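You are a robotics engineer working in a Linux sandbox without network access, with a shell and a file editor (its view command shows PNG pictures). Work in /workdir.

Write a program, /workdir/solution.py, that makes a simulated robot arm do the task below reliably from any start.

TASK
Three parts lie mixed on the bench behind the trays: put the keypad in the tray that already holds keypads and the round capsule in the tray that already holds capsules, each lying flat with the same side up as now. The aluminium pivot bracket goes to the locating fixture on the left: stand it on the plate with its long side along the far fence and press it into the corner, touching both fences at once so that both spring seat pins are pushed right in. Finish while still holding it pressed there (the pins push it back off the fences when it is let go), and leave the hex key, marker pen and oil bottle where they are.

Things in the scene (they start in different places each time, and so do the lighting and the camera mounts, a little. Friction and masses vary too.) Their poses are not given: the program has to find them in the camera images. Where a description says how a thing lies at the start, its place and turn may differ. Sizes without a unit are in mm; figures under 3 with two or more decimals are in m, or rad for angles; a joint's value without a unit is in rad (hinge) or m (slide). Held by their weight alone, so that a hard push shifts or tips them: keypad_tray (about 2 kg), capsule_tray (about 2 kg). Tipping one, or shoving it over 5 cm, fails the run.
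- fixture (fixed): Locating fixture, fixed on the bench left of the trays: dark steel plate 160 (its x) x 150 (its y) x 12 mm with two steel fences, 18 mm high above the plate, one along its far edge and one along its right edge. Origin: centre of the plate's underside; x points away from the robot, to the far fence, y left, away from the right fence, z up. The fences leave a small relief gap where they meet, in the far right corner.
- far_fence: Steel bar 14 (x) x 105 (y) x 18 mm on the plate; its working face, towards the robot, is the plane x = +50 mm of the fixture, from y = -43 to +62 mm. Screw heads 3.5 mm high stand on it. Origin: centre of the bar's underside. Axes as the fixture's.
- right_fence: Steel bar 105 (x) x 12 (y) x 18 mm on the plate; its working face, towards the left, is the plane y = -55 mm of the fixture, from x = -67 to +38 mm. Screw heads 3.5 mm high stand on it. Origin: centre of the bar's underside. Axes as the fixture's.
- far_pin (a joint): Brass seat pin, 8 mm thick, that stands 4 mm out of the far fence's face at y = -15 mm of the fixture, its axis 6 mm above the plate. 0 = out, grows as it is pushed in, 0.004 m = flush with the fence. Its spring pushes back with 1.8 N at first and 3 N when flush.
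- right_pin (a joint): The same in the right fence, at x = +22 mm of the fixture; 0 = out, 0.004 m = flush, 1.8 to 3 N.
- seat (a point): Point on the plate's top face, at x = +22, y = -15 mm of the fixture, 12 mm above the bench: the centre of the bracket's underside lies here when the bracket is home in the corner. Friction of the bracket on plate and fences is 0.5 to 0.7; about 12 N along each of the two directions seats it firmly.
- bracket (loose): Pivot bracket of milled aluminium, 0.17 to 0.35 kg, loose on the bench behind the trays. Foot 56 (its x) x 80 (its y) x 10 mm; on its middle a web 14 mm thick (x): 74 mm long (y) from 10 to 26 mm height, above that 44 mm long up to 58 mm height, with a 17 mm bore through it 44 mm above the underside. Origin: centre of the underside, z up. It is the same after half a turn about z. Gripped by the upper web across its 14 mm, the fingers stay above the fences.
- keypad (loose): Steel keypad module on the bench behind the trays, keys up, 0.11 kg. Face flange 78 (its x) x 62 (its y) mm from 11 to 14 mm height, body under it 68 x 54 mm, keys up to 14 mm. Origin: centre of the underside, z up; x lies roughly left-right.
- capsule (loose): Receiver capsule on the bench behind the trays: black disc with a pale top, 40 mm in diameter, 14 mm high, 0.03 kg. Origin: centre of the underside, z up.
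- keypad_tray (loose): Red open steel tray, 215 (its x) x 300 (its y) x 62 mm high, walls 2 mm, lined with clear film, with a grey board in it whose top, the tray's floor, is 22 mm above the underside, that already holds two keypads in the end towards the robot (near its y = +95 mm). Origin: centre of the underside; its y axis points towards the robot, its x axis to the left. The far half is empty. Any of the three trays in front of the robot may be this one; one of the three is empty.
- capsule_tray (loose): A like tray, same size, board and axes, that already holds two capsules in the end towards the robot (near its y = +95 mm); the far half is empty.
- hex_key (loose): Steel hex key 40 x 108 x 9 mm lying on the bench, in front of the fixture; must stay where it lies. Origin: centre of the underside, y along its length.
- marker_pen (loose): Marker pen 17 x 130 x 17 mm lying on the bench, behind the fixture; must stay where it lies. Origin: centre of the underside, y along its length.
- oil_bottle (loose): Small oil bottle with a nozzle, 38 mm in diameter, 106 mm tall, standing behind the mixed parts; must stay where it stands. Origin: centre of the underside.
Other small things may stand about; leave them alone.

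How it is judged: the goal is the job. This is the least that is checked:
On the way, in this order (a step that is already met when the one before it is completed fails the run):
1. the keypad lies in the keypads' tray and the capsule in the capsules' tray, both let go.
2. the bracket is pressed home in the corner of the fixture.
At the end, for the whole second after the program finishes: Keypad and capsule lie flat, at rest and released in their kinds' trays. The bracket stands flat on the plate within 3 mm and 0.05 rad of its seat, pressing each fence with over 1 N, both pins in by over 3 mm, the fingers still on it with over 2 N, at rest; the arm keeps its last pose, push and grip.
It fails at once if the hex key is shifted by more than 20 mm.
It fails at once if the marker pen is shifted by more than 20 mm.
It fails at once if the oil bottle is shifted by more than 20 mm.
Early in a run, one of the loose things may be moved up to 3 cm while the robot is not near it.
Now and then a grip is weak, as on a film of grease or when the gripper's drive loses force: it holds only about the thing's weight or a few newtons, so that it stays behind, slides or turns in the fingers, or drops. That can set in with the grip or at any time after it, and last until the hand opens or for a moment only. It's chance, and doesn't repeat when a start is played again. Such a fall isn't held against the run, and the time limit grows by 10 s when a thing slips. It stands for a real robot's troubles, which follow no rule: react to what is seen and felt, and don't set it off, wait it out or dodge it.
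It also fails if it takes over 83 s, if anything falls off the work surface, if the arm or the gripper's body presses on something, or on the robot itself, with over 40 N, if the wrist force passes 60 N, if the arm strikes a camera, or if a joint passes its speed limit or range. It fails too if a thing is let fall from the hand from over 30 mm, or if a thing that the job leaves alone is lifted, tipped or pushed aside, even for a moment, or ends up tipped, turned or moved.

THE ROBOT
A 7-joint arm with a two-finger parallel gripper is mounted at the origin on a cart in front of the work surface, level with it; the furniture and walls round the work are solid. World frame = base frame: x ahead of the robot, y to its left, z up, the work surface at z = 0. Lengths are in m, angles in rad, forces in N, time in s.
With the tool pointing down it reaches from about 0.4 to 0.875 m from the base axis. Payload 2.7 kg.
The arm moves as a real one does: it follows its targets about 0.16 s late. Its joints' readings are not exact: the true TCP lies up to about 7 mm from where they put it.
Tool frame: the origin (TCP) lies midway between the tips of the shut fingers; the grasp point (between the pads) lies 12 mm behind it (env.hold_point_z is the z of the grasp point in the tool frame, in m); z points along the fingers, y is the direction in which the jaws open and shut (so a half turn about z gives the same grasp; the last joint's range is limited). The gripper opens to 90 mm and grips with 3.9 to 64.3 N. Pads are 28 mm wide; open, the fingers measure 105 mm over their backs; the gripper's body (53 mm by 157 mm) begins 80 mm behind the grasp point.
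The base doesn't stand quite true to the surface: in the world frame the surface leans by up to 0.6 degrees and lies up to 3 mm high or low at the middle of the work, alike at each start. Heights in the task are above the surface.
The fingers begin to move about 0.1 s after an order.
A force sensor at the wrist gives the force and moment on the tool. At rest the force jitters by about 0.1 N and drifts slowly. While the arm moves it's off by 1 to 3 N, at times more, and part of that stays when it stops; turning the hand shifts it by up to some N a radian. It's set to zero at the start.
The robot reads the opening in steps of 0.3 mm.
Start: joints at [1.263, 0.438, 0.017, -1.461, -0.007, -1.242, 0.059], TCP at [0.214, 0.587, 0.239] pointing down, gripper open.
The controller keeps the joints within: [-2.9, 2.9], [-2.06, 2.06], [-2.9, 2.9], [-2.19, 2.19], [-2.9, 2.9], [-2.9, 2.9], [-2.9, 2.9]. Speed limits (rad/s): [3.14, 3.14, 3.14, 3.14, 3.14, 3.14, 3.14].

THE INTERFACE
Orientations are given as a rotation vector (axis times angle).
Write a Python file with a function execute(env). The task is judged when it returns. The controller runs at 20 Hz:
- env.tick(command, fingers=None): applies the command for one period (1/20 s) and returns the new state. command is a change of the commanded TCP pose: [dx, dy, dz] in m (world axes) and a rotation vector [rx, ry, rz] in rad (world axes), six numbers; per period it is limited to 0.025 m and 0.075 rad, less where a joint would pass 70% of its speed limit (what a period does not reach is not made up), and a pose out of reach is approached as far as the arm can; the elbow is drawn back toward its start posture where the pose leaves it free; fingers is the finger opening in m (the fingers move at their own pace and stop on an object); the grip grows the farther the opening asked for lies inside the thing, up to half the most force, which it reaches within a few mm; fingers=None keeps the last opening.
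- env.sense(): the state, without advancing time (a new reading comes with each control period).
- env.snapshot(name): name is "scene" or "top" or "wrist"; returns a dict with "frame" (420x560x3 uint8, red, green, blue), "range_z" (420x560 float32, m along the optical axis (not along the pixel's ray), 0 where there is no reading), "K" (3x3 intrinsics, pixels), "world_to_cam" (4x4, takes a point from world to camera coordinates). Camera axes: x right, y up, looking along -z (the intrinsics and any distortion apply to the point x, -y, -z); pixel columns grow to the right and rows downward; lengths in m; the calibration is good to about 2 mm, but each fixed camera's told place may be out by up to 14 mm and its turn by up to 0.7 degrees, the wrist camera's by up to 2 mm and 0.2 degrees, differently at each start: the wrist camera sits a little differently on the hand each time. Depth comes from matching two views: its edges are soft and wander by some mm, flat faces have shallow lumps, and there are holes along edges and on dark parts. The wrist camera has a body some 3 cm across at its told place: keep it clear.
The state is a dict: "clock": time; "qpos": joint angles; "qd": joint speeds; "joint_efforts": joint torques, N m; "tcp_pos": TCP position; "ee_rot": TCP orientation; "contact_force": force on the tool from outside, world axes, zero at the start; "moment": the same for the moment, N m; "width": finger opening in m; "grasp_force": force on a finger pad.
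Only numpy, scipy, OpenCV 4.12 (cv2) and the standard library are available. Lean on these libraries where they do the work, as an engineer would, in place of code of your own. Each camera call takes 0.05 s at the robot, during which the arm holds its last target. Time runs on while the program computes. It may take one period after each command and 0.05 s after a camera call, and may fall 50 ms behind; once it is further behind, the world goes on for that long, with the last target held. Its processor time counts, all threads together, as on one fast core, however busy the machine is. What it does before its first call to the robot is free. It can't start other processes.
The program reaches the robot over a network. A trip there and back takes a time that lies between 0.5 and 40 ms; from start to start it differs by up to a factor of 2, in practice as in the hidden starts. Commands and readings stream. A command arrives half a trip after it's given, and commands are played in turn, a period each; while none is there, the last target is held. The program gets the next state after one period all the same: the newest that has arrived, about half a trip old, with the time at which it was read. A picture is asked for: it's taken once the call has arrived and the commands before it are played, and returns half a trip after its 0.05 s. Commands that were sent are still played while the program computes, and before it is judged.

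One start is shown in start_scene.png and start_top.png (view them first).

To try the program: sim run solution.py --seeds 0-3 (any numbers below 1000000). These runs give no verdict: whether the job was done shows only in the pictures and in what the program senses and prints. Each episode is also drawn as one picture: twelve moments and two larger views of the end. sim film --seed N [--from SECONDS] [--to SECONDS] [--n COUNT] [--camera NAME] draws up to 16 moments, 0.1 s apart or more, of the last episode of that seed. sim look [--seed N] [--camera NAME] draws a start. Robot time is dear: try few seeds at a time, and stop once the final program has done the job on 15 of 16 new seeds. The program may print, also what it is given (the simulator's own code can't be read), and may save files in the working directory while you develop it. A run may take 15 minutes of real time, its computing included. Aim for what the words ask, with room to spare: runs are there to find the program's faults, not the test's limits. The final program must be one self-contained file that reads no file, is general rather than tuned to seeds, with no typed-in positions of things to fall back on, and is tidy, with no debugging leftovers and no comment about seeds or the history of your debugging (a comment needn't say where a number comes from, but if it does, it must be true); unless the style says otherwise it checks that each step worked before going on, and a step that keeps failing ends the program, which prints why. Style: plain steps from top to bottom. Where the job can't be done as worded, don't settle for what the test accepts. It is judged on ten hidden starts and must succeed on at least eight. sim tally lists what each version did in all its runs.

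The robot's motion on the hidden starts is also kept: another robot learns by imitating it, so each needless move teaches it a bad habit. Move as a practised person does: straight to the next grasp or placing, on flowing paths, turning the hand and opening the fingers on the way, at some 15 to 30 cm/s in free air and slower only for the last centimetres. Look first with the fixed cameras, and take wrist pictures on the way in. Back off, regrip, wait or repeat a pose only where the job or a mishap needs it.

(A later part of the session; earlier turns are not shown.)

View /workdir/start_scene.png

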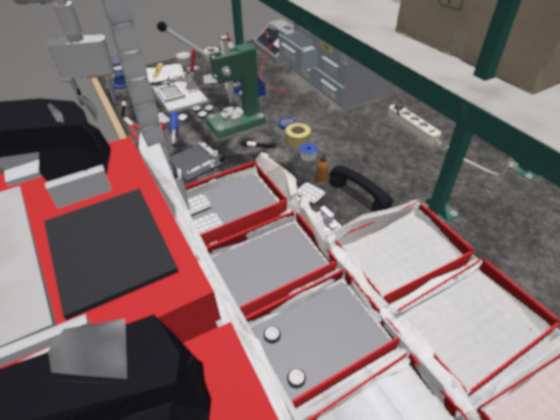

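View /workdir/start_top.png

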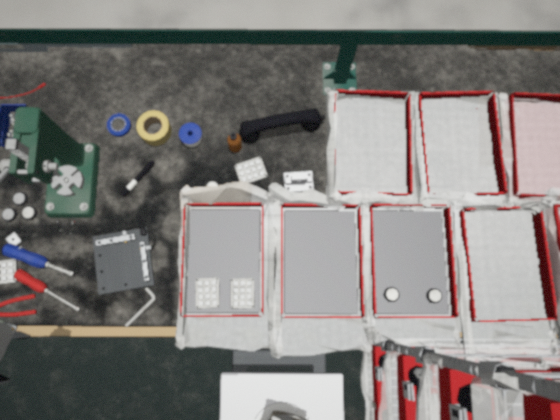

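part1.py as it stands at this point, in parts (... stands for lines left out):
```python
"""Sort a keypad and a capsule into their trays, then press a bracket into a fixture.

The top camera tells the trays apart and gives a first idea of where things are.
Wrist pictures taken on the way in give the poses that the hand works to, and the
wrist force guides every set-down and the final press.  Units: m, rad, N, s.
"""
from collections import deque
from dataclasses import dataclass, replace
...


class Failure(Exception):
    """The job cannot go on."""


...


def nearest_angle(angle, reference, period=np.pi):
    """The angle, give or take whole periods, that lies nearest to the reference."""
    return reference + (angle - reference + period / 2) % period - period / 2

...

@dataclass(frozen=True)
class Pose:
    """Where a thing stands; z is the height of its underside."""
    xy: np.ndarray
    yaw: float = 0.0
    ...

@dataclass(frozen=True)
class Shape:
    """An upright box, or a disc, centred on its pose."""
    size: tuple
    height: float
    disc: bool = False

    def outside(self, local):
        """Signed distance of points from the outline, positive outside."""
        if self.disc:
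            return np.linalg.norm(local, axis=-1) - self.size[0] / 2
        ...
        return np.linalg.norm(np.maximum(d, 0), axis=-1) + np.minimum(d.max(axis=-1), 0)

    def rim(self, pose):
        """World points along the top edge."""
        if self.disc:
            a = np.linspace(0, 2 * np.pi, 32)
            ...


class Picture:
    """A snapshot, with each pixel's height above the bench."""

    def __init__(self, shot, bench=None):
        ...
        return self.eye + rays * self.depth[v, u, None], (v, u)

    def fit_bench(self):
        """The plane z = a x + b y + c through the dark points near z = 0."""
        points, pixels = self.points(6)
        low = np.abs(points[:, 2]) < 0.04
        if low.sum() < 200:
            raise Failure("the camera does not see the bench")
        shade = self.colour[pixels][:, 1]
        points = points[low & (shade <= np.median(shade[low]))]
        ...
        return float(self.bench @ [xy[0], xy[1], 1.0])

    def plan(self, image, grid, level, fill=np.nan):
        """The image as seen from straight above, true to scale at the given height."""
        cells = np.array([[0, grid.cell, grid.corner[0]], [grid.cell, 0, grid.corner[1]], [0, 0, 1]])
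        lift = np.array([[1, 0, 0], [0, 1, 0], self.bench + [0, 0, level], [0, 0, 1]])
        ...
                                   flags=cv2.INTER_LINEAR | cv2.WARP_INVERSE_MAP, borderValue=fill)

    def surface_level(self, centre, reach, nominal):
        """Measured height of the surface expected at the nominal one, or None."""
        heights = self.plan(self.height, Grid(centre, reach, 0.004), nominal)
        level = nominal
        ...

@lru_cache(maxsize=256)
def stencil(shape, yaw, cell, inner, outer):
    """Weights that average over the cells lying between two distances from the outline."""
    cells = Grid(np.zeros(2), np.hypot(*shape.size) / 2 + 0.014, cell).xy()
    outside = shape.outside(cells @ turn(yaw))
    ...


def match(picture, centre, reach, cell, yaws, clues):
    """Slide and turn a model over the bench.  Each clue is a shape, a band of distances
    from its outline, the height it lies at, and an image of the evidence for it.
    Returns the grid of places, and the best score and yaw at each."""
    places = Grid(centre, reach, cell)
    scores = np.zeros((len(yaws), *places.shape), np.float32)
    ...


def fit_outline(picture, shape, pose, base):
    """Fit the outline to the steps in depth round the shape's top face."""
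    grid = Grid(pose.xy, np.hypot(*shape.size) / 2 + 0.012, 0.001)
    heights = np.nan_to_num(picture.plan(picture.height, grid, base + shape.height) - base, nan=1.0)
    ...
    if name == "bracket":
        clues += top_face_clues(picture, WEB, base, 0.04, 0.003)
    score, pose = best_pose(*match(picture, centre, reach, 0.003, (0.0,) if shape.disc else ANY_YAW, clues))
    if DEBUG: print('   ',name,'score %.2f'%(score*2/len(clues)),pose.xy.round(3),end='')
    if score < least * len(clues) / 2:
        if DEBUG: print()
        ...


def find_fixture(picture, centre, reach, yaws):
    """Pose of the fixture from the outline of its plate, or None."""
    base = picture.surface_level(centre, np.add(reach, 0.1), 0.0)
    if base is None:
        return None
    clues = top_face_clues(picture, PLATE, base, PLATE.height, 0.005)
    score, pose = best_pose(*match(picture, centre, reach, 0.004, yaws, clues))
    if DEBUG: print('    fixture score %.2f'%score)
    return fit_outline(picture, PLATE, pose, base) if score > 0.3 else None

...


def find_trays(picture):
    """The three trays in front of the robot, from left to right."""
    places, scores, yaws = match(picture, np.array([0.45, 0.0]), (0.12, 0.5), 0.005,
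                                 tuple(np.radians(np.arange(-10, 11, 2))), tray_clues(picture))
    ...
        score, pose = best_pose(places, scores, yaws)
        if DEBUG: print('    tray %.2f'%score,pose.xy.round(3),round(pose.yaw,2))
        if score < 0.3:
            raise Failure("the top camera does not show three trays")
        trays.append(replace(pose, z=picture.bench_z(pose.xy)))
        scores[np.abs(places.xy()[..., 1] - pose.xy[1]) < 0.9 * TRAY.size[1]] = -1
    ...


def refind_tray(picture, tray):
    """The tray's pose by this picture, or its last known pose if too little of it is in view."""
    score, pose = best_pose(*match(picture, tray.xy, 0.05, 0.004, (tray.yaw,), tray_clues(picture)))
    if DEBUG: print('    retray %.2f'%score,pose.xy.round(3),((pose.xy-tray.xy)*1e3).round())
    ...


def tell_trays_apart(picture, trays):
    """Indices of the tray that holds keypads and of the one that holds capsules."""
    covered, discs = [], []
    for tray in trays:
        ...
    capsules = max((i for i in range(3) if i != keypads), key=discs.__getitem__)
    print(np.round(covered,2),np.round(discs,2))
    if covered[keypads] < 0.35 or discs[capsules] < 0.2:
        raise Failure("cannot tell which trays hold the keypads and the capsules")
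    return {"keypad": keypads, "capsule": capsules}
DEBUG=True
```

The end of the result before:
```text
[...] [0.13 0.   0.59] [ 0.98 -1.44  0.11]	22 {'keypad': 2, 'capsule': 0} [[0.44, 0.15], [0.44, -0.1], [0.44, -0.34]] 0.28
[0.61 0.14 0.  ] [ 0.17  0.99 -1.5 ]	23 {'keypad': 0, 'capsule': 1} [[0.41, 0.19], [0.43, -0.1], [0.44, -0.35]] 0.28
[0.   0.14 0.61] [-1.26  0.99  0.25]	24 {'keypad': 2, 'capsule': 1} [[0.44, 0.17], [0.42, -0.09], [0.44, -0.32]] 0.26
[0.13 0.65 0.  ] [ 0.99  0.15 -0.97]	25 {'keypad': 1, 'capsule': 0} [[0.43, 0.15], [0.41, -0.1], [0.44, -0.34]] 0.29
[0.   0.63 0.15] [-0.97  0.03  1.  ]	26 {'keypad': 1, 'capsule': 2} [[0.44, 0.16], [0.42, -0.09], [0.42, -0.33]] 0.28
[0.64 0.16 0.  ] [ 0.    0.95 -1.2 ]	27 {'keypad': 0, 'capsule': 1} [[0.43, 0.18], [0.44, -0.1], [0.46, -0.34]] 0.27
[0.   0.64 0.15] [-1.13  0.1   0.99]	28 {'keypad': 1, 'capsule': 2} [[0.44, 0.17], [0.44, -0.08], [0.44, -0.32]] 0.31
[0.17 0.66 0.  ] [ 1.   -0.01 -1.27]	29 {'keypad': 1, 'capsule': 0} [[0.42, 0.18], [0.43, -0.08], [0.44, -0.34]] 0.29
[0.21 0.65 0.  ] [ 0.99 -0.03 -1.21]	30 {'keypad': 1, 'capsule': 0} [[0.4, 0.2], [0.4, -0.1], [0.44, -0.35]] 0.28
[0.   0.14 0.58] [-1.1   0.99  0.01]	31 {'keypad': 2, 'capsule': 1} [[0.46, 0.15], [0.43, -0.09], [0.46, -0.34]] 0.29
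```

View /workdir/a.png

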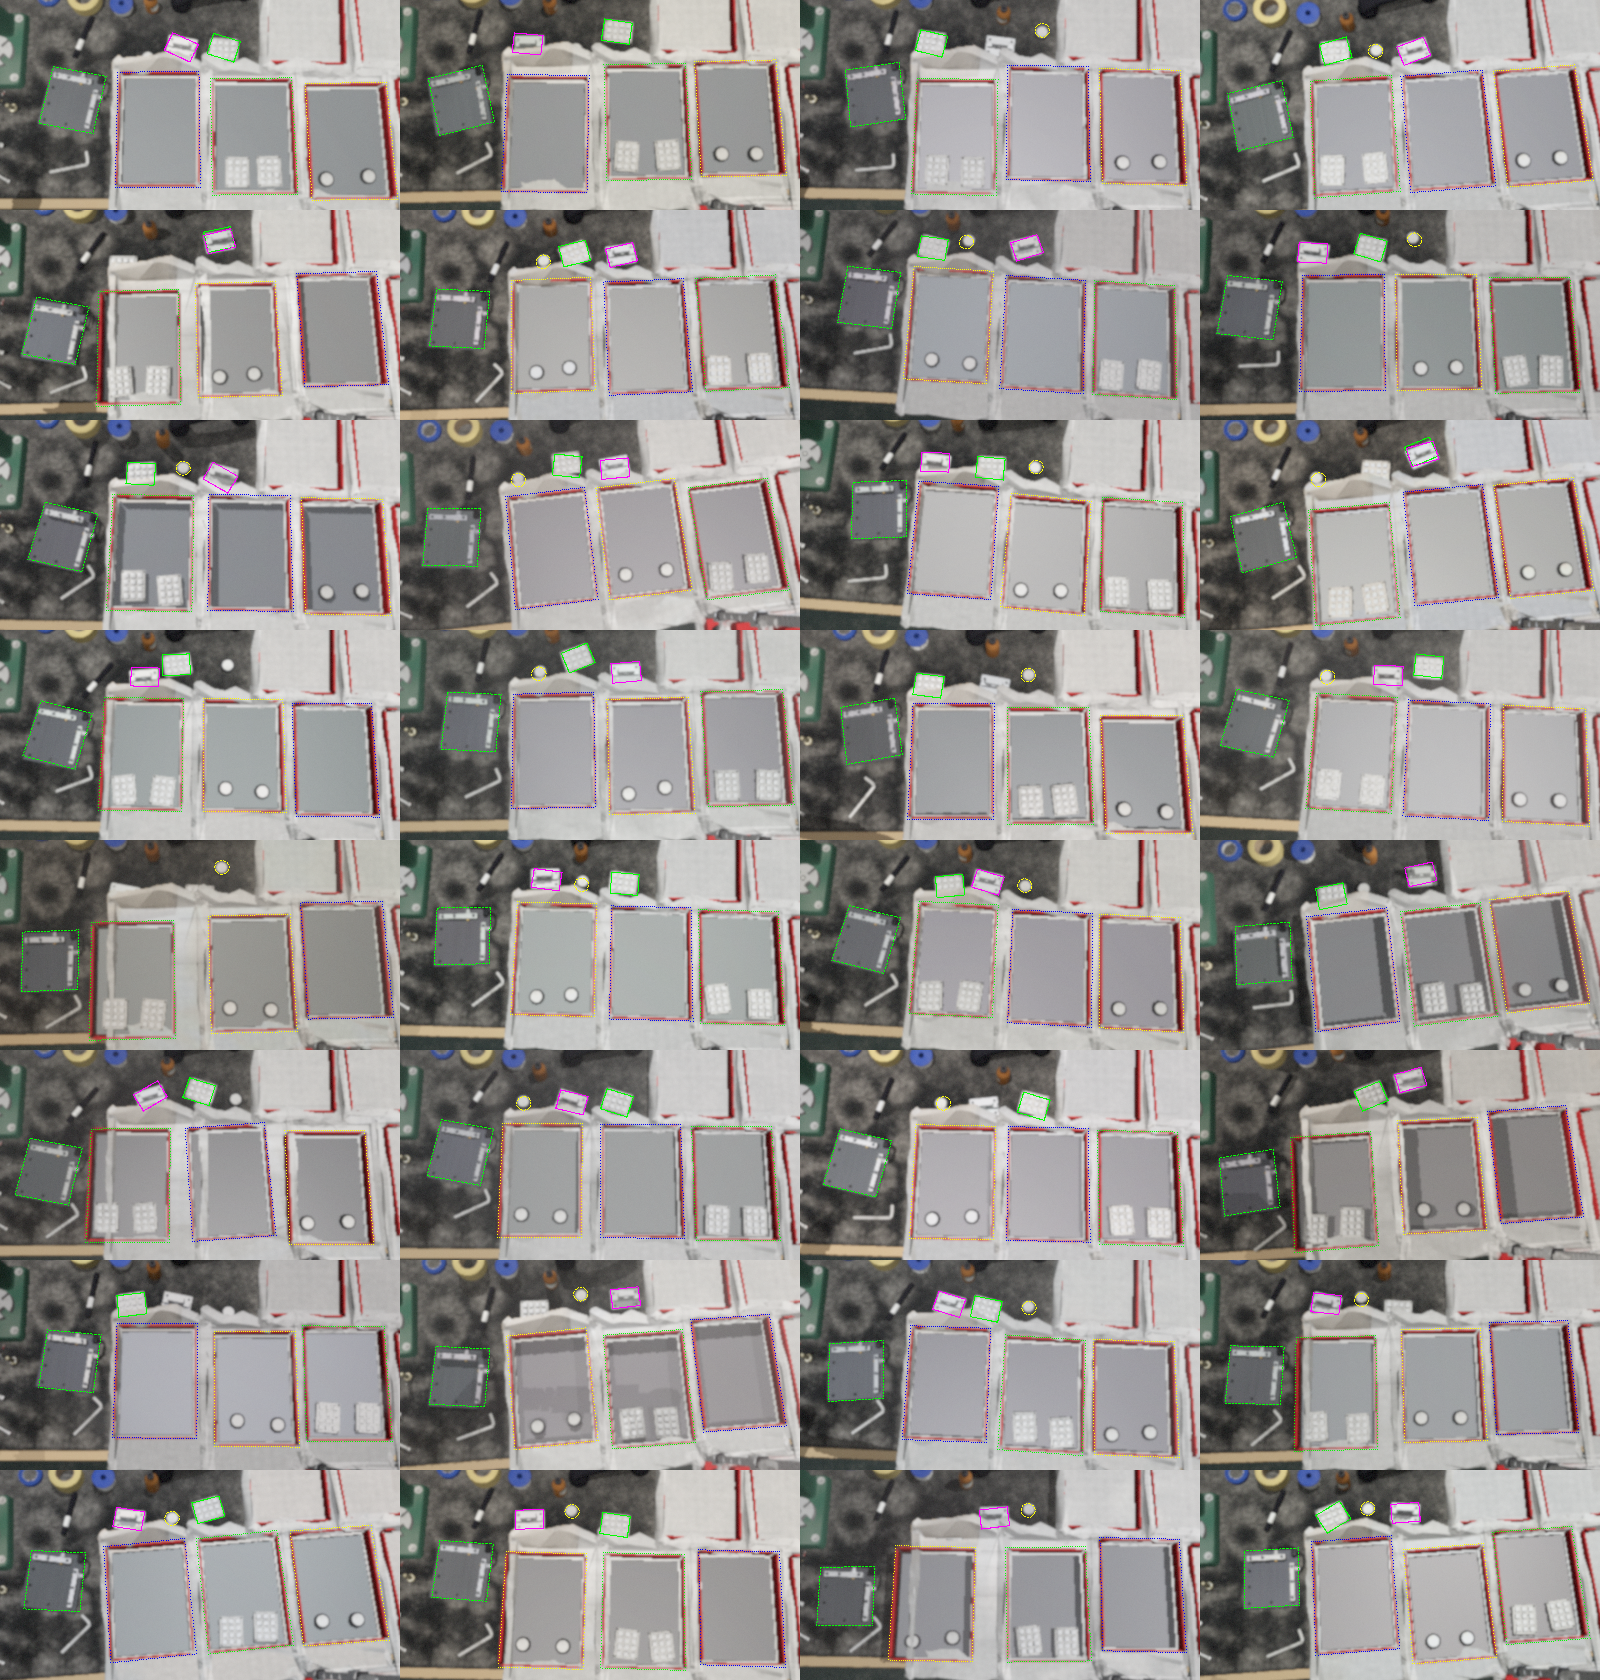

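```bash
cd /workdir; cat > solution.py <<'E'
"""Sort a keypad and a capsule into their trays, then press a bracket into a fixture.

The top camera tells the trays apart and gives a first idea of where things are.
Wrist pictures taken on the way in give the poses that the hand works to, and the
wrist force guides every set-down and the final press.  Units: m, rad, N, s.
"""
from collections import deque
from dataclasses import dataclass, replace
from functools import cached_property, lru_cache

import cv2
import numpy as np
from scipy.ndimage import map_coordinates
from scipy.optimize import least_squares
from scipy.spatial.transform import Rotation

cv2.setNumThreads(1)


class Failure(Exception):
    """The job cannot go on."""


class Mishap(Exception):
    """A step went wrong, but the hand may be opened and the step tried again."""


# ---------------------------------------------------------------- geometry

def turn(angle):
    c, s = np.cos(angle), np.sin(angle)
    return np.array([[c, -s], [s, c]])


def nearest_angle(angle, reference, period=np.pi):
    """The angle, give or take whole periods, that lies nearest to the reference."""
    return reference + (angle - reference + period / 2) % period - period / 2


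def distance(a, b):
    return float(np.hypot(a[0] - b[0], a[1] - b[1]))


@dataclass(frozen=True)
class Pose:
    """Where a thing stands; z is the height of its underside."""
    xy: np.ndarray
    yaw: float = 0.0
    z: float = 0.0

    def to_world(self, local):
        return self.xy + np.asarray(local) @ turn(self.yaw).T

    def to_local(self, world):
        return (np.asarray(world) - self.xy) @ turn(self.yaw)


@dataclass(frozen=True)
class Shape:
    """An upright box, or a disc, centred on its pose."""
    size: tuple
    height: float
    disc: bool = False

    def outside(self, local):
        """Signed distance of points from the outline, positive outside."""
        if self.disc:
            return np.linalg.norm(local, axis=-1) - self.size[0] / 2
        d = np.abs(local) - np.array(self.size) / 2
        return np.linalg.norm(np.maximum(d, 0), axis=-1) + np.minimum(d.max(axis=-1), 0)

    def rim(self, pose):
        """World points along the top edge."""
        if self.disc:
            a = np.linspace(0, 2 * np.pi, 32)
            unit = np.c_[np.cos(a), np.sin(a)]
        else:
            t, one = np.linspace(-1, 1, 40), np.ones(40)
            unit = np.r_[np.c_[t, one], np.c_[t, -one], np.c_[one, t], np.c_[-one, t]]
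        xy = pose.to_world(unit * self.size / 2)
        return np.c_[xy, np.full(len(xy), pose.z + self.height)]


# Each part's x is the direction in which the jaws normally close on it.
PARTS = {"keypad": Shape((0.062, 0.078), 0.014),
         "capsule": Shape((0.040, 0.040), 0.014, disc=True),
         "bracket": Shape((0.056, 0.080), 0.010)}
WEB = Shape((0.014, 0.044), 0.058)
PLATE = Shape((0.160, 0.150), 0.012)
FENCE_TOP = 0.030
FENCES = (((0.057, 0.0095), (0.014, 0.105), FENCE_TOP),      # centre, size, top
          ((-0.0145, -0.061), (0.105, 0.012), FENCE_TOP))
SEAT = np.array([0.022, -0.015])
TRAY = Shape((0.300, 0.215), 0.062)                          # x points away from the robot
TRAY_FLOOR = 0.022
TRAY_SPOT = (0.055, 0.0)                                     # where a part is laid, in the empty half


# ---------------------------------------------------------------- pictures

class Grid:
    """A rectangle of the bench cut into square cells; the row index runs along x."""

    def __init__(self, centre, half_size, cell):
        self.cell = cell
        self.shape = tuple(np.broadcast_to(2 * np.round(np.divide(half_size, cell)) + 1, 2).astype(int))
        self.corner = centre - (np.array(self.shape) - 1) / 2 * cell

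    def xy(self, index=None):
        if index is None:
            index = np.moveaxis(np.indices(self.shape), 0, -1)
        return self.corner + np.asarray(index) * self.cell


class Picture:
    """A snapshot, with each pixel's height above the bench."""

    def __init__(self, shot, bench=None):
        self.colour = shot["frame"]
        self.depth = cv2.medianBlur(shot["range_z"], 3)
        self.world_to_cam = shot["world_to_cam"]
        self.projection = shot["K"] @ np.diag([1.0, -1.0, -1.0]) @ self.world_to_cam[:3]
        self.rays = np.linalg.inv(self.projection[:, :3])
        self.eye = -self.rays @ self.projection[:, 3]
        self.bench = self.fit_bench() if bench is None else bench
        up = np.array([-self.bench[0], -self.bench[1], 1.0])
        du, dv, d0 = (up @ self.rays).astype(np.float32)
        v, u = (np.arange(n, dtype=np.float32) for n in self.depth.shape)
        self.height = self.depth * (du * u + (dv * v + d0)[:, None])
        self.height += np.float32(up @ self.eye - self.bench[2])
        self.height[self.depth == 0] = np.nan

    def points(self, stride, mask=True):
        """World points of every stride-th pixel within the mask, and those pixels' indices."""
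        v, u = (stride * i for i in np.nonzero(((self.depth > 0) & mask)[::stride, ::stride]))
        rays = np.c_[u, v, np.ones(len(u))] @ self.rays.T
        return self.eye + rays * self.depth[v, u, None], (v, u)

    def fit_bench(self):
        """The plane z = a x + b y + c through the dark points near z = 0."""
        points, pixels = self.points(6)
        low = np.abs(points[:, 2]) < 0.04
        if low.sum() < 200:
            raise Failure("the camera does not see the bench")
        shade = self.colour[pixels][:, 1]
        points = points[low & (shade <= np.median(shade[low]))]
        terms = np.c_[points[:, :2], np.ones(len(points))]
        plane = np.array([0, 0, np.percentile(points[:, 2], 30)])
        for band in (0.012, 0.009, 0.007, 0.005, 0.004, 0.004):
            near = np.abs(terms @ plane - points[:, 2]) < band
            plane = np.linalg.lstsq(terms[near], points[near, 2], rcond=None)[0]
        return plane

    def bench_z(self, xy):
        return float(self.bench @ [xy[0], xy[1], 1.0])

    def plan(self, image, grid, level, fill=np.nan):
        """The image as seen from straight above, true to scale at the given height."""
        cells = np.array([[0, grid.cell, grid.corner[0]], [grid.cell, 0, grid.corner[1]], [0, 0, 1]])
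        lift = np.array([[1, 0, 0], [0, 1, 0], self.bench + [0, 0, level], [0, 0, 1]])
        return cv2.warpPerspective(image, self.projection @ lift @ cells, grid.shape[::-1],
                                   flags=cv2.INTER_LINEAR | cv2.WARP_INVERSE_MAP, borderValue=fill)

    def surface_level(self, centre, reach, nominal):
        """Measured height of the surface expected at the nominal one, or None."""
        heights = self.plan(self.height, Grid(centre, reach, 0.004), nominal)
        level = nominal
        for band in (0.007, 0.005, 0.004):
            near = heights[np.abs(heights - level) < band]
            if near.size < 40:
                return None
            level = float(np.median(near))
        return level

    def solid_points(self, hand_height):
        """Points on things that stand up from the bench, leaving out the hand and all
        that is pale: the trays' soft film, and the parts, whose shapes are known."""
        hsv = cv2.cvtColor(self.colour, cv2.COLOR_RGB2HSV)
        pale = (hsv[..., 1] < 60) & (hsv[..., 2] > 75) & (self.height > 0.008)
        hand = (self.height > hand_height) | (self.depth == 0)
        skip = (cv2.dilate(pale.view(np.uint8), np.ones((9, 9), np.uint8))
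                | cv2.dilate(hand.view(np.uint8), np.ones((9, 9), np.uint8)))
        return self.points(3, (skip == 0) & (self.height > 0.008))[0]

    @cached_property
    def tray_clues(self):
        """Clues, as match() takes them, for a red rim with a raised floor inside it."""
        red = np.clip((np.float32(self.colour[..., 0]) - self.colour[..., 1] - 10) / 15, 0, 1)
        floor = np.float32(np.abs(self.height - TRAY_FLOOR) < 0.007)
        low = np.float32(self.height < TRAY_FLOOR - 0.01)
        return [(TRAY, (-0.003, 0.003), TRAY.height, cv2.dilate(red, np.ones((3, 3), np.uint8))),
                (TRAY, (-1.0, -0.018), TRAY_FLOOR, 0.5 * floor - 3 * red - 2 * low)]


# ---------------------------------------------------------------- finding things

ANY_YAW = tuple(np.radians(np.arange(-90, 90, 10)))


@lru_cache(maxsize=256)
def stencil(shape, yaw, cell, inner, outer):
    """Weights that average over the cells lying between two distances from the outline."""
    half_size = np.abs(turn(yaw)) @ shape.size / 2 + 0.012
    outside = shape.outside(Grid(np.zeros(2), half_size, cell).xy() @ turn(yaw))
    band = (outside > inner) & (outside < outer)
    return np.float32(band / band.sum())


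def match(picture, centre, reach, cell, yaws, clues):
    """Slide and turn a model over the bench.  Each clue is a shape, a band of distances
    from its outline, the height it lies at, and an image of the evidence for it.
    Returns the grid of places, and the best score and yaw at each."""
    places = Grid(centre, reach, cell)
    scores = np.zeros((len(yaws), *places.shape), np.float32)
    for shape, band, level, evidence in clues:
        stencils = [stencil(shape, yaw, cell, *band) for yaw in yaws]
        largest = np.max([weights.shape for weights in stencils], axis=0)
        grid = Grid(centre, (places.shape + largest - 2) / 2 * cell, cell)
        plan = picture.plan(evidence, grid, level, fill=0)
        for score, weights in zip(scores, stencils):
            i, j = (largest - weights.shape) // 2
            score += cv2.matchTemplate(plan[i:grid.shape[0] - i, j:grid.shape[1] - j], weights, cv2.TM_CCORR)
    return places, scores.max(axis=0), np.array(yaws)[scores.argmax(axis=0)]


def best_pose(places, scores, yaws):
    index = np.unravel_index(np.argmax(scores), scores.shape)
    return float(scores[index]), Pose(places.xy(index), float(yaws[index]))


def top_face_clues(picture, shape, base, step, slack, weight=1.0):
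    """Clues for a top face with ground a step lower round it.  A perfect match scores the
    weight; what is hidden counts for nothing, what contradicts the model counts against it."""
    level = base + shape.height
    rise = picture.height - np.float32(level)
    top, low = np.float32(np.abs(rise) < 0.35 * step), np.float32(rise < -0.65 * step)
    return [(shape, (-1.0, -slack), level, cv2.addWeighted(top, 0.5 * weight, low, -2 * weight, 0)),
            (shape, (slack, slack + 0.008), level, cv2.addWeighted(low, 0.5 * weight, top, -2 * weight, 0))]


def fit_outline(picture, shape, pose, base):
    """Fit the outline to the steps in depth round the shape's top face."""
    grid = Grid(pose.xy, np.hypot(*shape.size) / 2 + 0.012, 0.001)
    heights = np.nan_to_num(picture.plan(picture.height, grid, base + shape.height) - base, nan=1.0)
    raised = (heights > 0.55 * shape.height).view(np.uint8)
    edge = raised > cv2.erode(raised, cv2.getStructuringElement(cv2.MORPH_CROSS, (3, 3)))
    edge &= cv2.dilate(heights, np.ones((7, 7), np.uint8)) < shape.height + 0.005
    points = grid.xy(np.argwhere(edge))

    def moved(change):
        return Pose(pose.xy + change[:2], pose.yaw + change[2], picture.bench_z(pose.xy) + base)

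    def errors(change, near):
        return np.r_[shape.outside(moved(change).to_local(near)), change * [0.2, 0.2, 0.005]]

    change = np.zeros(3)
    for band in (0.008, 0.004):
        near = points[np.abs(shape.outside(moved(change).to_local(points))) < band]
        change = least_squares(errors, change, args=(near,), loss="soft_l1", f_scale=0.001,
                               x_scale=[0.005, 0.005, 0.1], ftol=1e-3, gtol=None, max_nfev=10).x
    return moved(change)


def find_part(picture, name, centre, reach, least, support=0.0):
    """Pose of a part that lies flat on a surface at the support height, or None
    if nothing scores at least the given share of a perfect match."""
    shape = PARTS[name]
    base = picture.surface_level(centre, np.add(reach, 0.04), support)
    if base is None:
        return None
    if name == "bracket":
        clues = (top_face_clues(picture, shape, base, shape.height, 0.004, 0.5)
                 + top_face_clues(picture, WEB, base, 0.04, 0.003, 0.5))
    else:
        clues = top_face_clues(picture, shape, base, shape.height, 0.003 if shape.disc else 0.004)
    if name == "keypad":        # the bracket's foot is much like a keypad, but has the web on it
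        web = np.float32(np.abs(picture.height - (base + WEB.height - 0.008)) < 0.014)
        clues.append((WEB, (-1.0, 0.0), base + WEB.height, -0.6 * web))
    score, pose = best_pose(*match(picture, centre, reach, 0.003, (0.0,) if shape.disc else ANY_YAW, clues))
    log('   find', name, 'support', support, 'score %.2f' % score, pose.xy.round(3))  #DBG
    if score < least:
        return None
    local_base = picture.surface_level(pose.xy, 0.07, base)
    pose = fit_outline(picture, shape, pose, base if local_base is None else local_base)
    log('     ->', pose.xy.round(4), round(pose.yaw, 3), round(pose.z, 4))  #DBG
    return pose


def pale_side_up(picture, pose):
    """Whether a capsule shows its pale top rather than its black underside."""
    level = pose.z - picture.bench_z(pose.xy) + PARTS["capsule"].height
    grid = Grid(pose.xy, 0.012, 0.002)
    shade = picture.plan(picture.colour, grid, level, fill=0)[..., 1]
    in_view = np.abs(picture.plan(picture.height, grid, level) - level) < 0.005
    return not in_view.any() or np.median(shade[in_view]) > 70


def find_fixture(picture, centre, reach, yaws):
    """Pose of the fixture from the outline of its plate, or None."""
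    base = picture.surface_level(centre, np.add(reach, 0.1), 0.0)
    if base is None:
        return None
    clues = top_face_clues(picture, PLATE, base, PLATE.height, 0.005)
    score, pose = best_pose(*match(picture, centre, reach, 0.004, yaws, clues))
    log('   fixture score %.2f' % score)  #DBG
    return fit_outline(picture, PLATE, pose, base) if score > 0.4 else None


def true_up_fixture(picture, pose):
    """Correct the fixture's yaw by the long edges of plate and fences in the colour
    picture, whose edges are much straighter than those in depth."""
    base = pose.z - picture.bench_z(pose.xy)
    grey = np.log(np.float32(cv2.cvtColor(picture.colour, cv2.COLOR_RGB2GRAY)) + 20)
    grey[picture.height > base + FENCE_TOP + 0.012] = np.nan
    grid = Grid(pose.xy, 0.125, 0.001)
    across = np.arange(-0.005, 0.005, 0.0002)
    slopes = []
    for centre, size, top in (((0, 0), PLATE.size, PLATE.height), *FENCES):
        plan = picture.plan(grey, grid, base + top)
        for normal in np.array([[1, 0], [0, 1], [-1, 0], [0, -1]]):
            tangent = np.array([-normal[1], normal[0]])
            half_length = np.abs(tangent) @ size / 2 - 0.004
            along = np.arange(-half_length, half_length, 0.002)
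            line = centre + normal * size / 2 + along[:, None] * tangent
            cells = (pose.to_world(line[:, None] + across[:, None] * normal) - grid.corner) / grid.cell
            profiles = map_coordinates(plan, np.moveaxis(cells, -1, 0), order=1)
            contrast = np.abs(profiles[:, 6:] - profiles[:, :-6])
            clear = contrast.max(axis=1) > 0.12
            along, offset = along[clear], across[contrast[clear].argmax(axis=1)]
            run, drift = along - along[:, None], offset - offset[:, None]
            slopes.append(-drift[run > 0.04] / run[run > 0.04])
    slopes = np.concatenate(slopes)
    if len(slopes) < 300:
        return pose
    error = np.quantile(slopes, 0.5, method="nearest")
    for band in (0.03, 0.02, 0.015):
        near = slopes[np.abs(slopes - error) < band]
        error = near.mean() if near.size else error
    log('     ->', pose.xy.round(4), round(pose.yaw, 4), round(pose.yaw + error, 4), round(pose.z, 4), len(slopes))  #DBG
    return replace(pose, yaw=pose.yaw + float(error))


def find_trays(picture):
    """The three trays in front of the robot, from left to right."""
    ahead, reach = np.array([0.45, 0.0]), (0.12, 0.5)
    places, scores, yaws = match(picture, ahead, reach, 0.006,
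                                 tuple(np.radians(np.arange(-9, 10, 2.25))), picture.tray_clues)
    trays = []
    for _ in range(3):
        score, pose = best_pose(places, scores, yaws)
        if score < 0.3:
            raise Failure("the top camera does not show three trays")
        trays.append(replace(pose, z=picture.bench_z(pose.xy)))
        scores[np.abs(places.xy()[..., 1] - pose.xy[1]) < 0.9 * TRAY.size[1]] = -1
    return sorted(trays, key=lambda tray: -tray.xy[1])


def refind_tray(picture, tray):
    """The tray's pose by this picture, or its last known pose if too little of it is in view."""
    places, scores, yaws = match(picture, tray.xy, 0.048, 0.004, (tray.yaw,), picture.tray_clues)
    score, pose = best_pose(places, scores - np.linalg.norm(places.xy() - tray.xy, axis=-1), yaws)
    log('   tray score %.2f' % score, pose.xy.round(3), ((pose.xy - tray.xy) * 1e3).round())  #DBG
    return replace(pose, z=picture.bench_z(pose.xy)) if score > 0.3 else tray


def tell_trays_apart(picture, trays):
    """Indices of the tray that holds keypads and of the one that holds capsules."""
    covered, discs = [], []
    for tray in trays:
        base = picture.surface_level(tray.to_world(TRAY_SPOT), 0.06, TRAY_FLOOR) or TRAY_FLOOR
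        near_end, top = tray.to_world([-0.095, 0]), base + PARTS["keypad"].height
        rise = picture.plan(picture.height, Grid(near_end, (0.04, 0.085), 0.003), top) - top
        covered.append(np.mean(np.abs(rise) < 0.006))
        clues = top_face_clues(picture, PARTS["capsule"], base, PARTS["capsule"].height, 0.005)
        discs.append(match(picture, near_end, (0.035, 0.08), 0.003, (0.0,), clues)[1].max())
    keypads = int(np.argmax(covered))
    capsules = max((i for i in range(3) if i != keypads), key=discs.__getitem__)
    if covered[keypads] < 0.35 or discs[capsules] < 0.3:
        raise Failure("cannot tell which trays hold the keypads and the capsules")
    return {"keypad": keypads, "capsule": capsules}


def bracket_in_hand(picture, world_to_tool):
    """How the held bracket sits, from the end of its foot that faces the wrist camera:
    its offset along the tool's x, how far its underside hangs below the TCP, and its tilt."""
    points = picture.points(2, picture.depth < 0.25)[0]
    x, y, z = (points @ world_to_tool[:3, :3].T + world_to_tool[:3, 3]).T
    beside_web = (np.abs(y) > 0.012) & (np.abs(y) < 0.025) & (x > 0.018) & (z > -0.02) & (z < 0.06)
    x, z = x[beside_web], z[beside_web]
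    if len(x) < 15:
        return None
    foot = z < np.percentile(z, 25) + 0.003 + 0.3 * np.abs(x - np.median(x))
    for _ in range(3):
        slope, level = np.polyfit(x[foot], z[foot], 1)
        miss = np.abs(z - slope * x - level)
        foot = miss <= max(0.0012, np.percentile(miss, 40))
    end = np.percentile(x[miss < 0.003], 98)
    return end - PARTS["bracket"].size[1] / 2, level + PARTS["bracket"].height, float(np.arctan(slope))


# ---------------------------------------------------------------- choosing a grasp

TIP_HEIGHT = {"keypad": 0.002, "capsule": 0.002, "bracket": 0.021}     # fingertips above the underside
HAND_BODY = Shape((0.053, 0.157), 0.085)                               # height: from the fingertips up to it
PAD_WIDTH, FINGER_THICKNESS, WIDEST = 0.028, 0.009, 0.090
WRIST_RANGE = 2.6                   # most that the hand may be turned from the arm's own bearing


@dataclass(frozen=True)
class Grasp:
    """A pose of the TCP (yaw: the tool's x, square to the jaws), the part's width there,
    the opening to come down with, and the room left round the hand."""
    pose: Pose
    width: float
    opening: float
    room: float


def plan_grasp(name, part, hand_yaw, obstacles):
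    """The grasp that leaves room for fingers and hand with the least turn of the wrist."""
    shape = PARTS[name]
    if name == "capsule":
        ways = [(hand_yaw + change, shape.size[0], 0.0) for change in np.radians(np.arange(-90, 91, 15))]
    else:
        across = nearest_angle(part.yaw + np.pi / 2, np.pi / 2)
        ways = [(across - flip, WEB.size[0] if name == "bracket" else shape.size[0], 0.0) for flip in (0, np.pi)]
        if name == "keypad":
            ways += [(across + quarter, shape.size[1], 0.003) for quarter in (-np.pi / 2, np.pi / 2)]
    tip_z = part.z + TIP_HEIGHT[name]
    near = obstacles[np.linalg.norm(obstacles[:, :2] - part.xy, axis=1) < 0.11]
    near = near[(shape.outside(part.to_local(near[:, :2])) > 0.005) | (near[:, 2] > part.z + WEB.height + 0.005)]
    by_fingers = near[near[:, 2] > tip_z, :2]
    by_body = near[near[:, 2] > tip_z + HAND_BODY.height - 0.01, :2]
    options = []
    for yaw, width, cost in ways:
        if abs(yaw - np.arctan2(part.xy[1], part.xy[0])) > WRIST_RANGE:
            continue
        pose = Pose(part.xy, yaw, tip_z)
        body_room = HAND_BODY.outside(pose.to_local(by_body)).min(initial=1.0)
        for play, narrow_cost in ((0.020, 0.0), (0.012, 0.002)):
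            opening = min(width + play, WIDEST)
            fingers = Shape((PAD_WIDTH, opening + 2 * FINGER_THICKNESS), 0.0)
            room = min(body_room, fingers.outside(pose.to_local(by_fingers)).min(initial=1.0))
            merit = min(room, 0.010) - cost - narrow_cost - 0.002 * abs(yaw - hand_yaw)
            options.append((merit, Grasp(pose, width, opening, room)))
    return max(options, key=lambda option: option[0])[1]


# ---------------------------------------------------------------- the arm

PERIOD = 0.05
SPEED, ACCELERATION, BRAKING = 0.27, 0.9, 0.7
FIRM_GRIP = 10.0


def stopping_speed(gap, braking=BRAKING):
    """The highest speed from which the gap is enough to stop in."""
    half_step = braking * PERIOD / 2
    return min(np.sqrt(2 * braking * gap + half_step ** 2) - half_step, gap / PERIOD)


def capped(vector, length):
    return vector * min(1.0, length / max(np.linalg.norm(vector), 1e-9))


class Arm:
    """Steers the downward-pointing hand.  A move that ends early keeps its
    speed, so that the next one rounds the corner."""

    def __init__(self, env):
        self.env = env
        self.state = env.sense()
        self.target = np.array(self.state["tcp_pos"], float)
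        self.yaw = self.measured_yaw
        self.velocity, self.spin = np.zeros(3), 0.0
        self.opening = None
        self.held_width = None
        self.forces = deque([self.state["contact_force"]] * 8, maxlen=8)

    @property
    def tcp(self):
        return self.state["tcp_pos"]

    @property
    def tool_to_world(self):
        frame = np.eye(4)
        frame[:3, :3], frame[:3, 3] = Rotation.from_rotvec(self.state["ee_rot"]).as_matrix(), self.tcp
        return frame

    @property
    def measured_yaw(self):
        return float(np.arctan2(self.tool_to_world[1, 0], self.tool_to_world[0, 0]))

    @property
    def grip_is_firm(self):
        return self.state["grasp_force"] > FIRM_GRIP

    def command(self, shift=np.zeros(3), rotation=0.0):
        """One control period, watching for collisions and for the loss of a held part."""
        self.state = self.env.tick(np.r_[shift, 0, 0, rotation], self.opening)
        self.target, self.yaw = self.target + shift, self.yaw + rotation
        self.forces.append(self.state["contact_force"])
        TRACE.append((self.target.copy(), self.yaw, self.state))  #DBG
        if np.linalg.norm(self.forces[-1]) > 40:
            raise Failure("the hand has run into something")
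        if self.held_width and self.state["width"] < self.held_width - 0.004 and self.state["grasp_force"] < 1:
            self.held_width = None
            raise Mishap("the part slipped out of the fingers")

    def steer(self, xy, climb, yaw=None):
        """One period of heading for xy and yaw while rising or sinking at the given speed."""
        gap = np.asarray(xy) - self.target[:2]
        way = np.linalg.norm(gap)
        wish = capped(np.r_[capped(gap / PERIOD, min(SPEED, stopping_speed(way))), climb], SPEED)
        change = wish - self.velocity
        self.velocity = self.velocity + np.r_[capped(change[:2], ACCELERATION * PERIOD),
                                              capped(change[2:], ACCELERATION * PERIOD)]
        to_turn = 0.0 if yaw is None else yaw - self.yaw
        spread_over_way = 2 * abs(to_turn) * SPEED / max(way, 0.02)
        spin = np.sign(to_turn) * min(1.2, spread_over_way + 0.05, stopping_speed(abs(to_turn), 3.0))
        self.spin += np.clip(spin - self.spin, -4 * PERIOD, 4 * PERIOD)
        self.command(self.velocity * PERIOD, self.spin * PERIOD)

    def move(self, xy, z, yaw=None, until=None):
        """Head for a place until the condition is met or the target is there.  Height is
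        gained at once, but lost on an even slope."""
        while not (until and until()):
            rise, way = z - self.target[2], distance(xy, self.target)
            if max(abs(rise), way) < 0.0005 and (yaw is None or abs(yaw - self.yaw) < 0.002):
                return
            climb = min(SPEED, stopping_speed(abs(rise)))
            if rise < 0:
                climb = -min(climb, SPEED * -rise / max(way, 0.03))
            self.steer(xy, climb, yaw)

    def move_near(self, xy, z, yaw, within):
        self.move(xy, z, yaw, until=lambda: distance(xy, self.target) < within)

    def rise(self, z):
        """Go straight up until the turn into a level move at z may begin."""
        self.move(self.target[:2], z, until=lambda: self.target[2] > z - 0.04)

    def line_up(self, xy, z, yaw):
        """Stay at z until the hand is nearly over xy and turned to yaw."""
        self.move(xy, z, yaw, until=lambda: distance(xy, self.target) < 0.012 and abs(yaw - self.yaw) < 0.1)

    def lower(self, xy, z, yaw, overtravel, touch):
        """Come down, ever slower, to z, and then creep on by up to the overtravel.  Stops when
        the upward force grows by the touch value; returns the force felt just before that, else None."""
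        while self.target[2] > z - overtravel + 0.0002:
            above = self.target[2] - z
            self.steer(xy, -min(0.018 + 3.5 * max(above, 0), (above + overtravel) / PERIOD), yaw)
            free = np.median(list(self.forces)[:-2], axis=0)
            if self.forces[-1][2] - free[2] > touch + 25 * abs(self.velocity[2]):
                self.velocity, self.spin = np.zeros(3), 0.0
                self.command(np.array([0, 0, max(self.tcp[2] - 0.0012 - self.target[2], 0)]))
                return free
        self.velocity[2] = 0.0
        return None

    def halt(self):
        while np.linalg.norm(self.velocity) > 1e-3 or abs(self.spin) > 1e-3:
            self.steer(self.target[:2], 0.0)

    def grip(self, width):
        """Close on a part of this width, and check that it is held."""
        self.opening = width - 0.010
        for _ in range(16):
            before = self.state["width"]
            self.command()
            if self.grip_is_firm and abs(self.state["width"] - before) < 0.0004:
                break
        log('   grip', round(self.state['width'], 4), round(self.state['grasp_force'], 1), self.tcp.round(4), self.forces[-1].round(1))  #DBG
        if abs(self.state["width"] - width) > 0.004:
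            raise Mishap("the fingers did not close on the part as expected")
        if not self.grip_is_firm:
            raise Mishap("the grip is weak")
        self.held_width = self.state["width"]

    def release(self, opening):
        """Open the fingers and wait until they are off the part."""
        clear = min(self.state["width"] + 0.005, opening - 0.002)
        self.held_width, self.opening = None, opening
        for _ in range(20):
            if self.state["width"] > clear:
                return
            self.command()
        raise Failure("the fingers do not open")


# ---------------------------------------------------------------- the job

TRAVEL_HEIGHT = 0.15        # fingertips, or what they carry, pass over the oil bottle and the trays' film
LOOK_HEIGHT = 0.125         # the last picture is taken here on the way down
CAMERA_LEFT = np.pi / 2     # hand yaw with the jaws closing fore and aft and the wrist camera on the left
TRIES = 4


class Job:
    def __init__(self, env):
        self.env = env
        self.arm = Arm(env)
        self.bench = None           # the bench plane as the wrist camera sees it
        self.camera_to_tool = None
        self.trays, self.home_tray, self.fixture = [], {}, None
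        self.parts = {}             # parts still to be moved: last known pose, or None
        self.grasp = None

    # -- looking

    def wrist_picture(self):
        shot = self.env.snapshot("wrist")
        SHOTS.append((shot, self.arm.state['clock']))  #DBG
        log('  picture', self.arm.tcp.round(3))  #DBG
        picture = Picture(shot, self.bench)
        self.bench = picture.bench
        return picture

    def bench_z(self, xy):
        return float(self.bench @ [xy[0], xy[1], 1.0])

    def strip_behind_trays(self):
        """Centre and half size of the stretch of bench where the mixed parts lie."""
        left, middle = self.trays[:2]
        x = (left.xy[0] + middle.xy[0] + TRAY.size[0]) / 2 + 0.09
        return np.array([x, (left.xy[1] + middle.xy[1]) / 2 + 0.03]), (0.09, 0.22)

    def look_for_unseen_parts(self, picture):
        for name, pose in self.parts.items():
            if pose is None:
                self.parts[name] = find_part(picture, name, *self.strip_behind_trays(), least=0.45)

    def survey(self):
        """Find the trays, the fixture and whichever parts the top camera can see."""
        camera_to_world = np.linalg.inv(self.env.snapshot("wrist")["world_to_cam"])
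        self.camera_to_tool = np.linalg.inv(self.arm.tool_to_world) @ camera_to_world
        picture = Picture(self.env.snapshot("top"))
        self.trays = find_trays(picture)
        self.home_tray = tell_trays_apart(picture, self.trays)
        self.fixture = find_fixture(picture, self.trays[0].to_world([0.05, 0.27]), 0.13,
                                    tuple(np.radians(np.arange(-36, 37, 6))))
        if self.fixture is None:
            raise Failure("the top camera does not show the fixture")
        self.parts = dict.fromkeys(PARTS)
        self.look_for_unseen_parts(picture)
        log('trays', [t.xy.round(3) for t in self.trays], self.home_tray)  #DBG

    def refind_fixture(self, picture):
        found = find_fixture(picture, self.fixture.xy, 0.04, self.fixture.yaw + np.radians([-4, 0, 4]))
        if found:
            self.fixture = true_up_fixture(picture, found)

    def set_out(self):
        """Start towards the parts.  The way leads over the fixture: a wrist picture of it
        gives the bench's true height and the top camera's offset."""
        seen = [self.parts[name] for name in self.home_tray]
        goal = max((pose.xy for pose in seen), key=lambda xy: xy[1]) if all(seen) else self.sweep_ends()[0]
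        self.arm.move(goal, TRAVEL_HEIGHT + 0.05, CAMERA_LEFT,
                      until=lambda: self.arm.tcp[1] < self.fixture.xy[1] - 0.03)
        by_top_camera = self.fixture.xy
        self.refind_fixture(self.wrist_picture())
        offset = self.fixture.xy - by_top_camera

        def corrected(pose):
            return pose and Pose(pose.xy + offset, pose.yaw, self.bench_z(pose.xy))

        self.trays = [corrected(tray) for tray in self.trays]
        self.parts = {name: corrected(pose) for name, pose in self.parts.items()}

    def sweep_ends(self, farther=0.0):
        centre, (_, half_length) = self.strip_behind_trays()
        x = max(tray.xy[0] for tray in self.trays) + TRAY.size[0] / 2 + 0.11 + farther
        return np.array([x, centre[1] + half_length - 0.07]), np.array([x, centre[1] - half_length + 0.05])

    def sweep_for(self, names):
        """Fly along behind the trays, whose film hides parts from the fixed cameras,
        until one of these parts is seen; if need be, come back farther out."""
        for ends in (self.sweep_ends(), self.sweep_ends(0.07)[::-1]):
            for station in np.linspace(*ends, 5):
                self.arm.move_near(station, TRAVEL_HEIGHT + 0.04, CAMERA_LEFT, 0.035)
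                self.look_for_unseen_parts(self.wrist_picture())
                for name in names:
                    if self.parts[name]:
                        return name
        raise Failure(f"cannot find the {' or the '.join(names)}")

    def look_near(self, picture, name, centre, reach, least):
        """Look for a part on the bench, in a tray or on the fixture, but not among the trays' stock."""
        near_x = max(centre[0] - reach, min(tray.xy[0] for tray in self.trays) - 0.02)
        far_x = max(centre[0] + reach, near_x + 0.02)
        centre, half_size = np.array([(near_x + far_x) / 2, centre[1]]), ((far_x - near_x) / 2, reach)
        surfaces = [(PLATE.outside(self.fixture.to_local(centre)), PLATE.height),
                    (min(TRAY.outside(tray.to_local(centre)) for tray in self.trays), TRAY_FLOOR)]
        surfaces.append((-min(surfaces)[0], 0.0))
        for away, support in sorted(surfaces):
            pose = away < reach and find_part(picture, name, centre, half_size, least, support)
            if pose:
                if name == "capsule" and not pale_side_up(picture, pose):
                    raise Failure("the capsule lies upside down")
                return pose
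        return None

    def search_round(self, name, centre):
        """Find a part that is not where it was expected, looking from several sides."""
        for offset in ((0, 0), (0.08, 0), (0, -0.09), (-0.07, 0), (0, 0.09)):
            self.arm.move_near(centre + offset, TRAVEL_HEIGHT + 0.02, CAMERA_LEFT, 0.005)
            self.parts[name] = self.look_near(self.wrist_picture(), name, centre, 0.12, least=0.45)
            if self.parts[name]:
                return
        raise Failure(f"cannot find the {name} lying the right way up")

    # -- picking up

    def obstacles(self, name, seen_points):
        """What the hand must keep clear of when it grasps this part."""
        rims = [TRAY.rim(tray) for tray in self.trays]
        for other, pose in self.parts.items():
            if pose and other != name:
                rims += [shape.rim(pose) for shape in ((PARTS[other], WEB) if other == "bracket" else (PARTS[other],))]
        return np.vstack(rims + seen_points)

    def update_grasp(self, name, seen_points, yaw):
        """Take a wrist picture and plan the grasp afresh.  Returns whether it showed the part."""
        picture = self.wrist_picture()
        found = self.look_near(picture, name, self.parts[name].xy, 0.045, least=0.35)
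        self.parts[name] = found or self.parts[name]
        for i, tray in enumerate(self.trays):
            if TRAY.outside(tray.to_local(self.parts[name].xy)) < 0.1:
                self.trays[i] = refind_tray(picture, tray)
        tool_z = (np.linalg.inv(self.camera_to_tool @ picture.world_to_cam))[2, 3]
        seen_points.append(picture.solid_points(tool_z - self.bench_z(self.arm.tcp) - 0.008))
        self.grasp = plan_grasp(name, self.parts[name], yaw, self.obstacles(name, seen_points))
        self.arm.opening = self.grasp.opening
        log('   grasp', self.grasp)  #DBG
        return found is not None

    def come_over(self, xy, yaw, carried=0.0):
        """Travel to a place and turn downward into it, as far as the height of the last picture."""
        floor = self.bench_z(xy) + carried
        self.arm.move_near(xy, floor + TRAVEL_HEIGHT, yaw, 0.04)
        self.arm.move(xy, floor + LOOK_HEIGHT - 0.025, yaw, until=lambda: self.arm.target[2] < floor + LOOK_HEIGHT)

    def pick_up(self, name):
        arm, seen_points = self.arm, []
        log('pick', name)  #DBG
        self.grasp = plan_grasp(name, self.parts[name], arm.yaw, self.obstacles(name, []))
        arm.opening = self.grasp.opening
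        aim = self.grasp.pose
        if distance(aim.xy, arm.target) > 0.09:
            arm.move_near(aim.xy, self.bench_z(aim.xy) + TRAVEL_HEIGHT, aim.yaw, 0.06)
            self.update_grasp(name, seen_points, aim.yaw)
        self.come_over(self.grasp.pose.xy, self.grasp.pose.yaw)
        if not self.update_grasp(name, seen_points, self.grasp.pose.yaw):
            # The film may overhang the part: look in under it from farther out.
            arm.move_near(self.grasp.pose.xy + [0.09, 0], self.bench_z(aim.xy) + TRAVEL_HEIGHT, None, 0.003)
            if not self.update_grasp(name, seen_points, self.grasp.pose.yaw):
                raise Mishap("it is not where it was seen")
        aim = self.grasp.pose
        if self.grasp.room < 0:
            raise Failure(f"there is no room to grasp the {name}")
        arm.line_up(aim.xy, self.bench_z(aim.xy) + LOOK_HEIGHT, aim.yaw)
        touched = arm.lower(aim.xy, aim.z, aim.yaw, overtravel=0.0, touch=5.0)
        if touched is not None and arm.tcp[2] > aim.z + 0.005:
            raise Mishap("a finger came down on something")
        arm.grip(self.grasp.width)

    # -- putting down

    def lift(self, name):
        self.arm.rise(self.bench_z(self.arm.target) + TRAVEL_HEIGHT + TIP_HEIGHT[name])

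    def set_down(self, xy, z, yaw):
        """Lower the held part until it is felt to stand; returns the force felt in free air."""
        free = self.arm.lower(xy, z, yaw, overtravel=0.02, touch=2.5)
        log('   set down', ((self.arm.tcp[2] - z) * 1e3).round(1), free, self.arm.forces[-1].round(1))  #DBG
        if free is None:
            raise Failure("no surface was felt under the part")
        return free

    def lies_in_tray(self, name):
        pose, tray = self.parts[name], self.trays[self.home_tray[name]]
        on_floor = pose.z - self.bench_z(pose.xy) > TRAY_FLOOR / 2
        return on_floor and TRAY.outside(tray.to_local(pose.xy)) < -0.015

    def put_in_tray(self, name):
        if self.lies_in_tray(name):
            return
        self.pick_up(name)
        arm, index = self.arm, self.home_tray[name]
        self.lift(name)
        spot = self.trays[index].to_world(TRAY_SPOT)
        bearing = np.arctan2(spot[1], spot[0])
        yaw = float(np.clip(arm.yaw, bearing - WRIST_RANGE, bearing + WRIST_RANGE))
        self.come_over(spot, yaw)
        picture = self.wrist_picture()
        self.trays[index] = refind_tray(picture, self.trays[index])
        spot = self.trays[index].to_world(TRAY_SPOT)
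        floor = picture.surface_level(spot, 0.07, TRAY_FLOOR) or TRAY_FLOOR
        self.set_down(spot, self.bench_z(spot) + floor + TIP_HEIGHT[name], yaw)
        arm.release(self.grasp.opening)
        arm.rise(self.bench_z(spot) + TRAVEL_HEIGHT)
        self.parts[name] = self.look_near(self.wrist_picture(), name, spot, 0.025, least=0.45)
        if not (self.parts[name] and self.lies_in_tray(name)):
            raise Mishap("it does not lie flat in its tray")

    # -- seating the bracket

    def push(self, force, free, most_travel):
        """Yield or advance along the fixture's axes until the hand pushes with this force
        (towards the far fence, towards the right fence, downward), or has gone as far
        as allowed along an axis.  Returns the push felt at the end."""
        arm = self.arm
        axes = np.diag([1.0, -1.0, -1.0])
        axes[:2, :2] = axes[:2, :2] @ turn(self.fixture.yaw).T
        steady = 0
        for _ in range(100):
            felt = axes @ (free - arm.forces[-1])
            past_seat = axes[:2, :2] @ (arm.tcp[:2] - self.fixture.to_world(SEAT))
            log('    push', felt.round(1), (past_seat * 1e3).round(1), (arm.tcp[2] * 1e3).round(1), arm.state['moment'].round(2), round(arm.measured_yaw - self.fixture.yaw - CAMERA_LEFT, 4), round(arm.state['grasp_force'], 1), round(arm.state['width'], 4))  #DBG
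            if not arm.grip_is_firm:
                raise Mishap("the grip went weak")
            if past_seat.max() > most_travel:
                raise Mishap("the bracket slides in the fingers")
            lack = np.nan_to_num(force - felt)
            steady = steady + 1 if (np.abs(lack) < [1.5, 1.5, 3.0]).all() else 0
            if steady == 3:
                return felt
            arm.command(axes.T @ np.clip(lack * [0.0011, 0.0011, 0.0006], -0.012, 0.012) * PERIOD)
        raise Mishap("the pushing force does not settle")

    def seat_bracket(self):
        arm, name = self.arm, "bracket"
        self.pick_up(name)
        self.lift(name)
        clear_of_pins = SEAT + [-0.009, 0.009]
        spot, yaw = self.fixture.to_world(clear_of_pins), self.fixture.yaw + CAMERA_LEFT
        arm.move_near(spot, self.bench_z(spot) + TRAVEL_HEIGHT + TIP_HEIGHT[name], yaw, 0.05)
        picture = self.wrist_picture()
        self.refind_fixture(picture)
        held = bracket_in_hand(picture, self.camera_to_tool @ picture.world_to_cam)
        log('   held', np.round(held, 4))  #DBG
        offset, hang, tilt = held
        spot, yaw = self.fixture.to_world(clear_of_pins - [0, offset]), self.fixture.yaw + CAMERA_LEFT
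        self.come_over(spot, yaw, TIP_HEIGHT[name])
        free = self.set_down(spot, self.fixture.z + PLATE.height + hang, yaw)
        self.push(np.array([8.0, np.nan, 4.0]), free, 0.008)
        self.push(np.array([8.0, 15.0, 4.0]), free, 0.008)
        self.push(np.array([14.0, 15.0, 4.0]), free, 0.008)
        picture = self.wrist_picture()
        held = bracket_in_hand(picture, self.camera_to_tool @ picture.world_to_cam)
        log('   held', np.round(held, 4))  #DBG

    # -- trying again

    def with_retries(self, name, step):
        """Run a step; after a mishap let go, find the part again and start the step anew."""
        arm = self.arm
        for tries_left in reversed(range(TRIES)):
            try:
                return step()
            except Mishap as mishap:
                log('MISHAP', name, mishap)  #DBG
                if not tries_left:
                    raise Failure(f"{name}: {mishap}, time after time") from mishap
                print(f"{name}: {mishap}; trying again")
            last_seen = arm.tcp[:2].copy()
            arm.held_width, arm.opening = None, self.grasp.opening
            arm.halt()
            arm.release(self.grasp.opening)
            arm.rise(self.bench_z(last_seen) + TRAVEL_HEIGHT)
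            self.search_round(name, last_seen)

    def run(self):
        self.survey()
        self.set_out()
        to_sort = list(self.home_tray)
        while to_sort:
            unseen = [name for name in to_sort if self.parts[name] is None]
            if unseen:
                name = self.sweep_for(unseen)
            else:
                name = min(to_sort, key=lambda name: distance(self.parts[name].xy, self.arm.target))
            self.with_retries(name, lambda: self.put_in_tray(name))
            to_sort.remove(name)
        if self.parts["bracket"] is None:
            self.sweep_for(["bracket"])
        self.with_retries("bracket", self.seat_bracket)


def execute(env):
    job = Job(env)
    global JOB; JOB = job  #DBG
    try:
        job.run()
        print("Done: keypad and capsule are in their trays, the bracket is held pressed home.")
    except Failure as failure:
        print(f"Stopped: {failure}.")
    finally: dump()  #DBG
TRACE, SHOTS, LOG, JOB = [], [], [], None  #DBG
def log(*a): LOG.append('%6.2f ' % (JOB.arm.state['clock'] if JOB else 0) + ' '.join(map(str, a)))  #DBG
def dump():  #DBG
    import pickle, os  #DBG
    for _ in range(10): TRACE.append((JOB.arm.target, JOB.arm.yaw, JOB.env.tick(np.zeros(6))))  #DBG
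    SHOTS.append((JOB.env.snapshot('wrist'), JOB.arm.state['clock']))  #DBG
    k = len(os.listdir('/workdir/runs')) // 2  #DBG
    pickle.dump(dict(trace=TRACE, shots=SHOTS, bench=JOB.bench, fixture=JOB.fixture and vars(JOB.fixture), c2t=JOB.camera_to_tool), open(f'/workdir/runs/{k}.pkl', 'wb'))  #DBG
    open(f'/workdir/runs/{k}.txt', 'w').write('\n'.join(LOG) + '\n'); print('run file', k)  #DBG
E
mkdir -p runs; sim run solution.py --seeds 3-3; cat runs/0.txt
```

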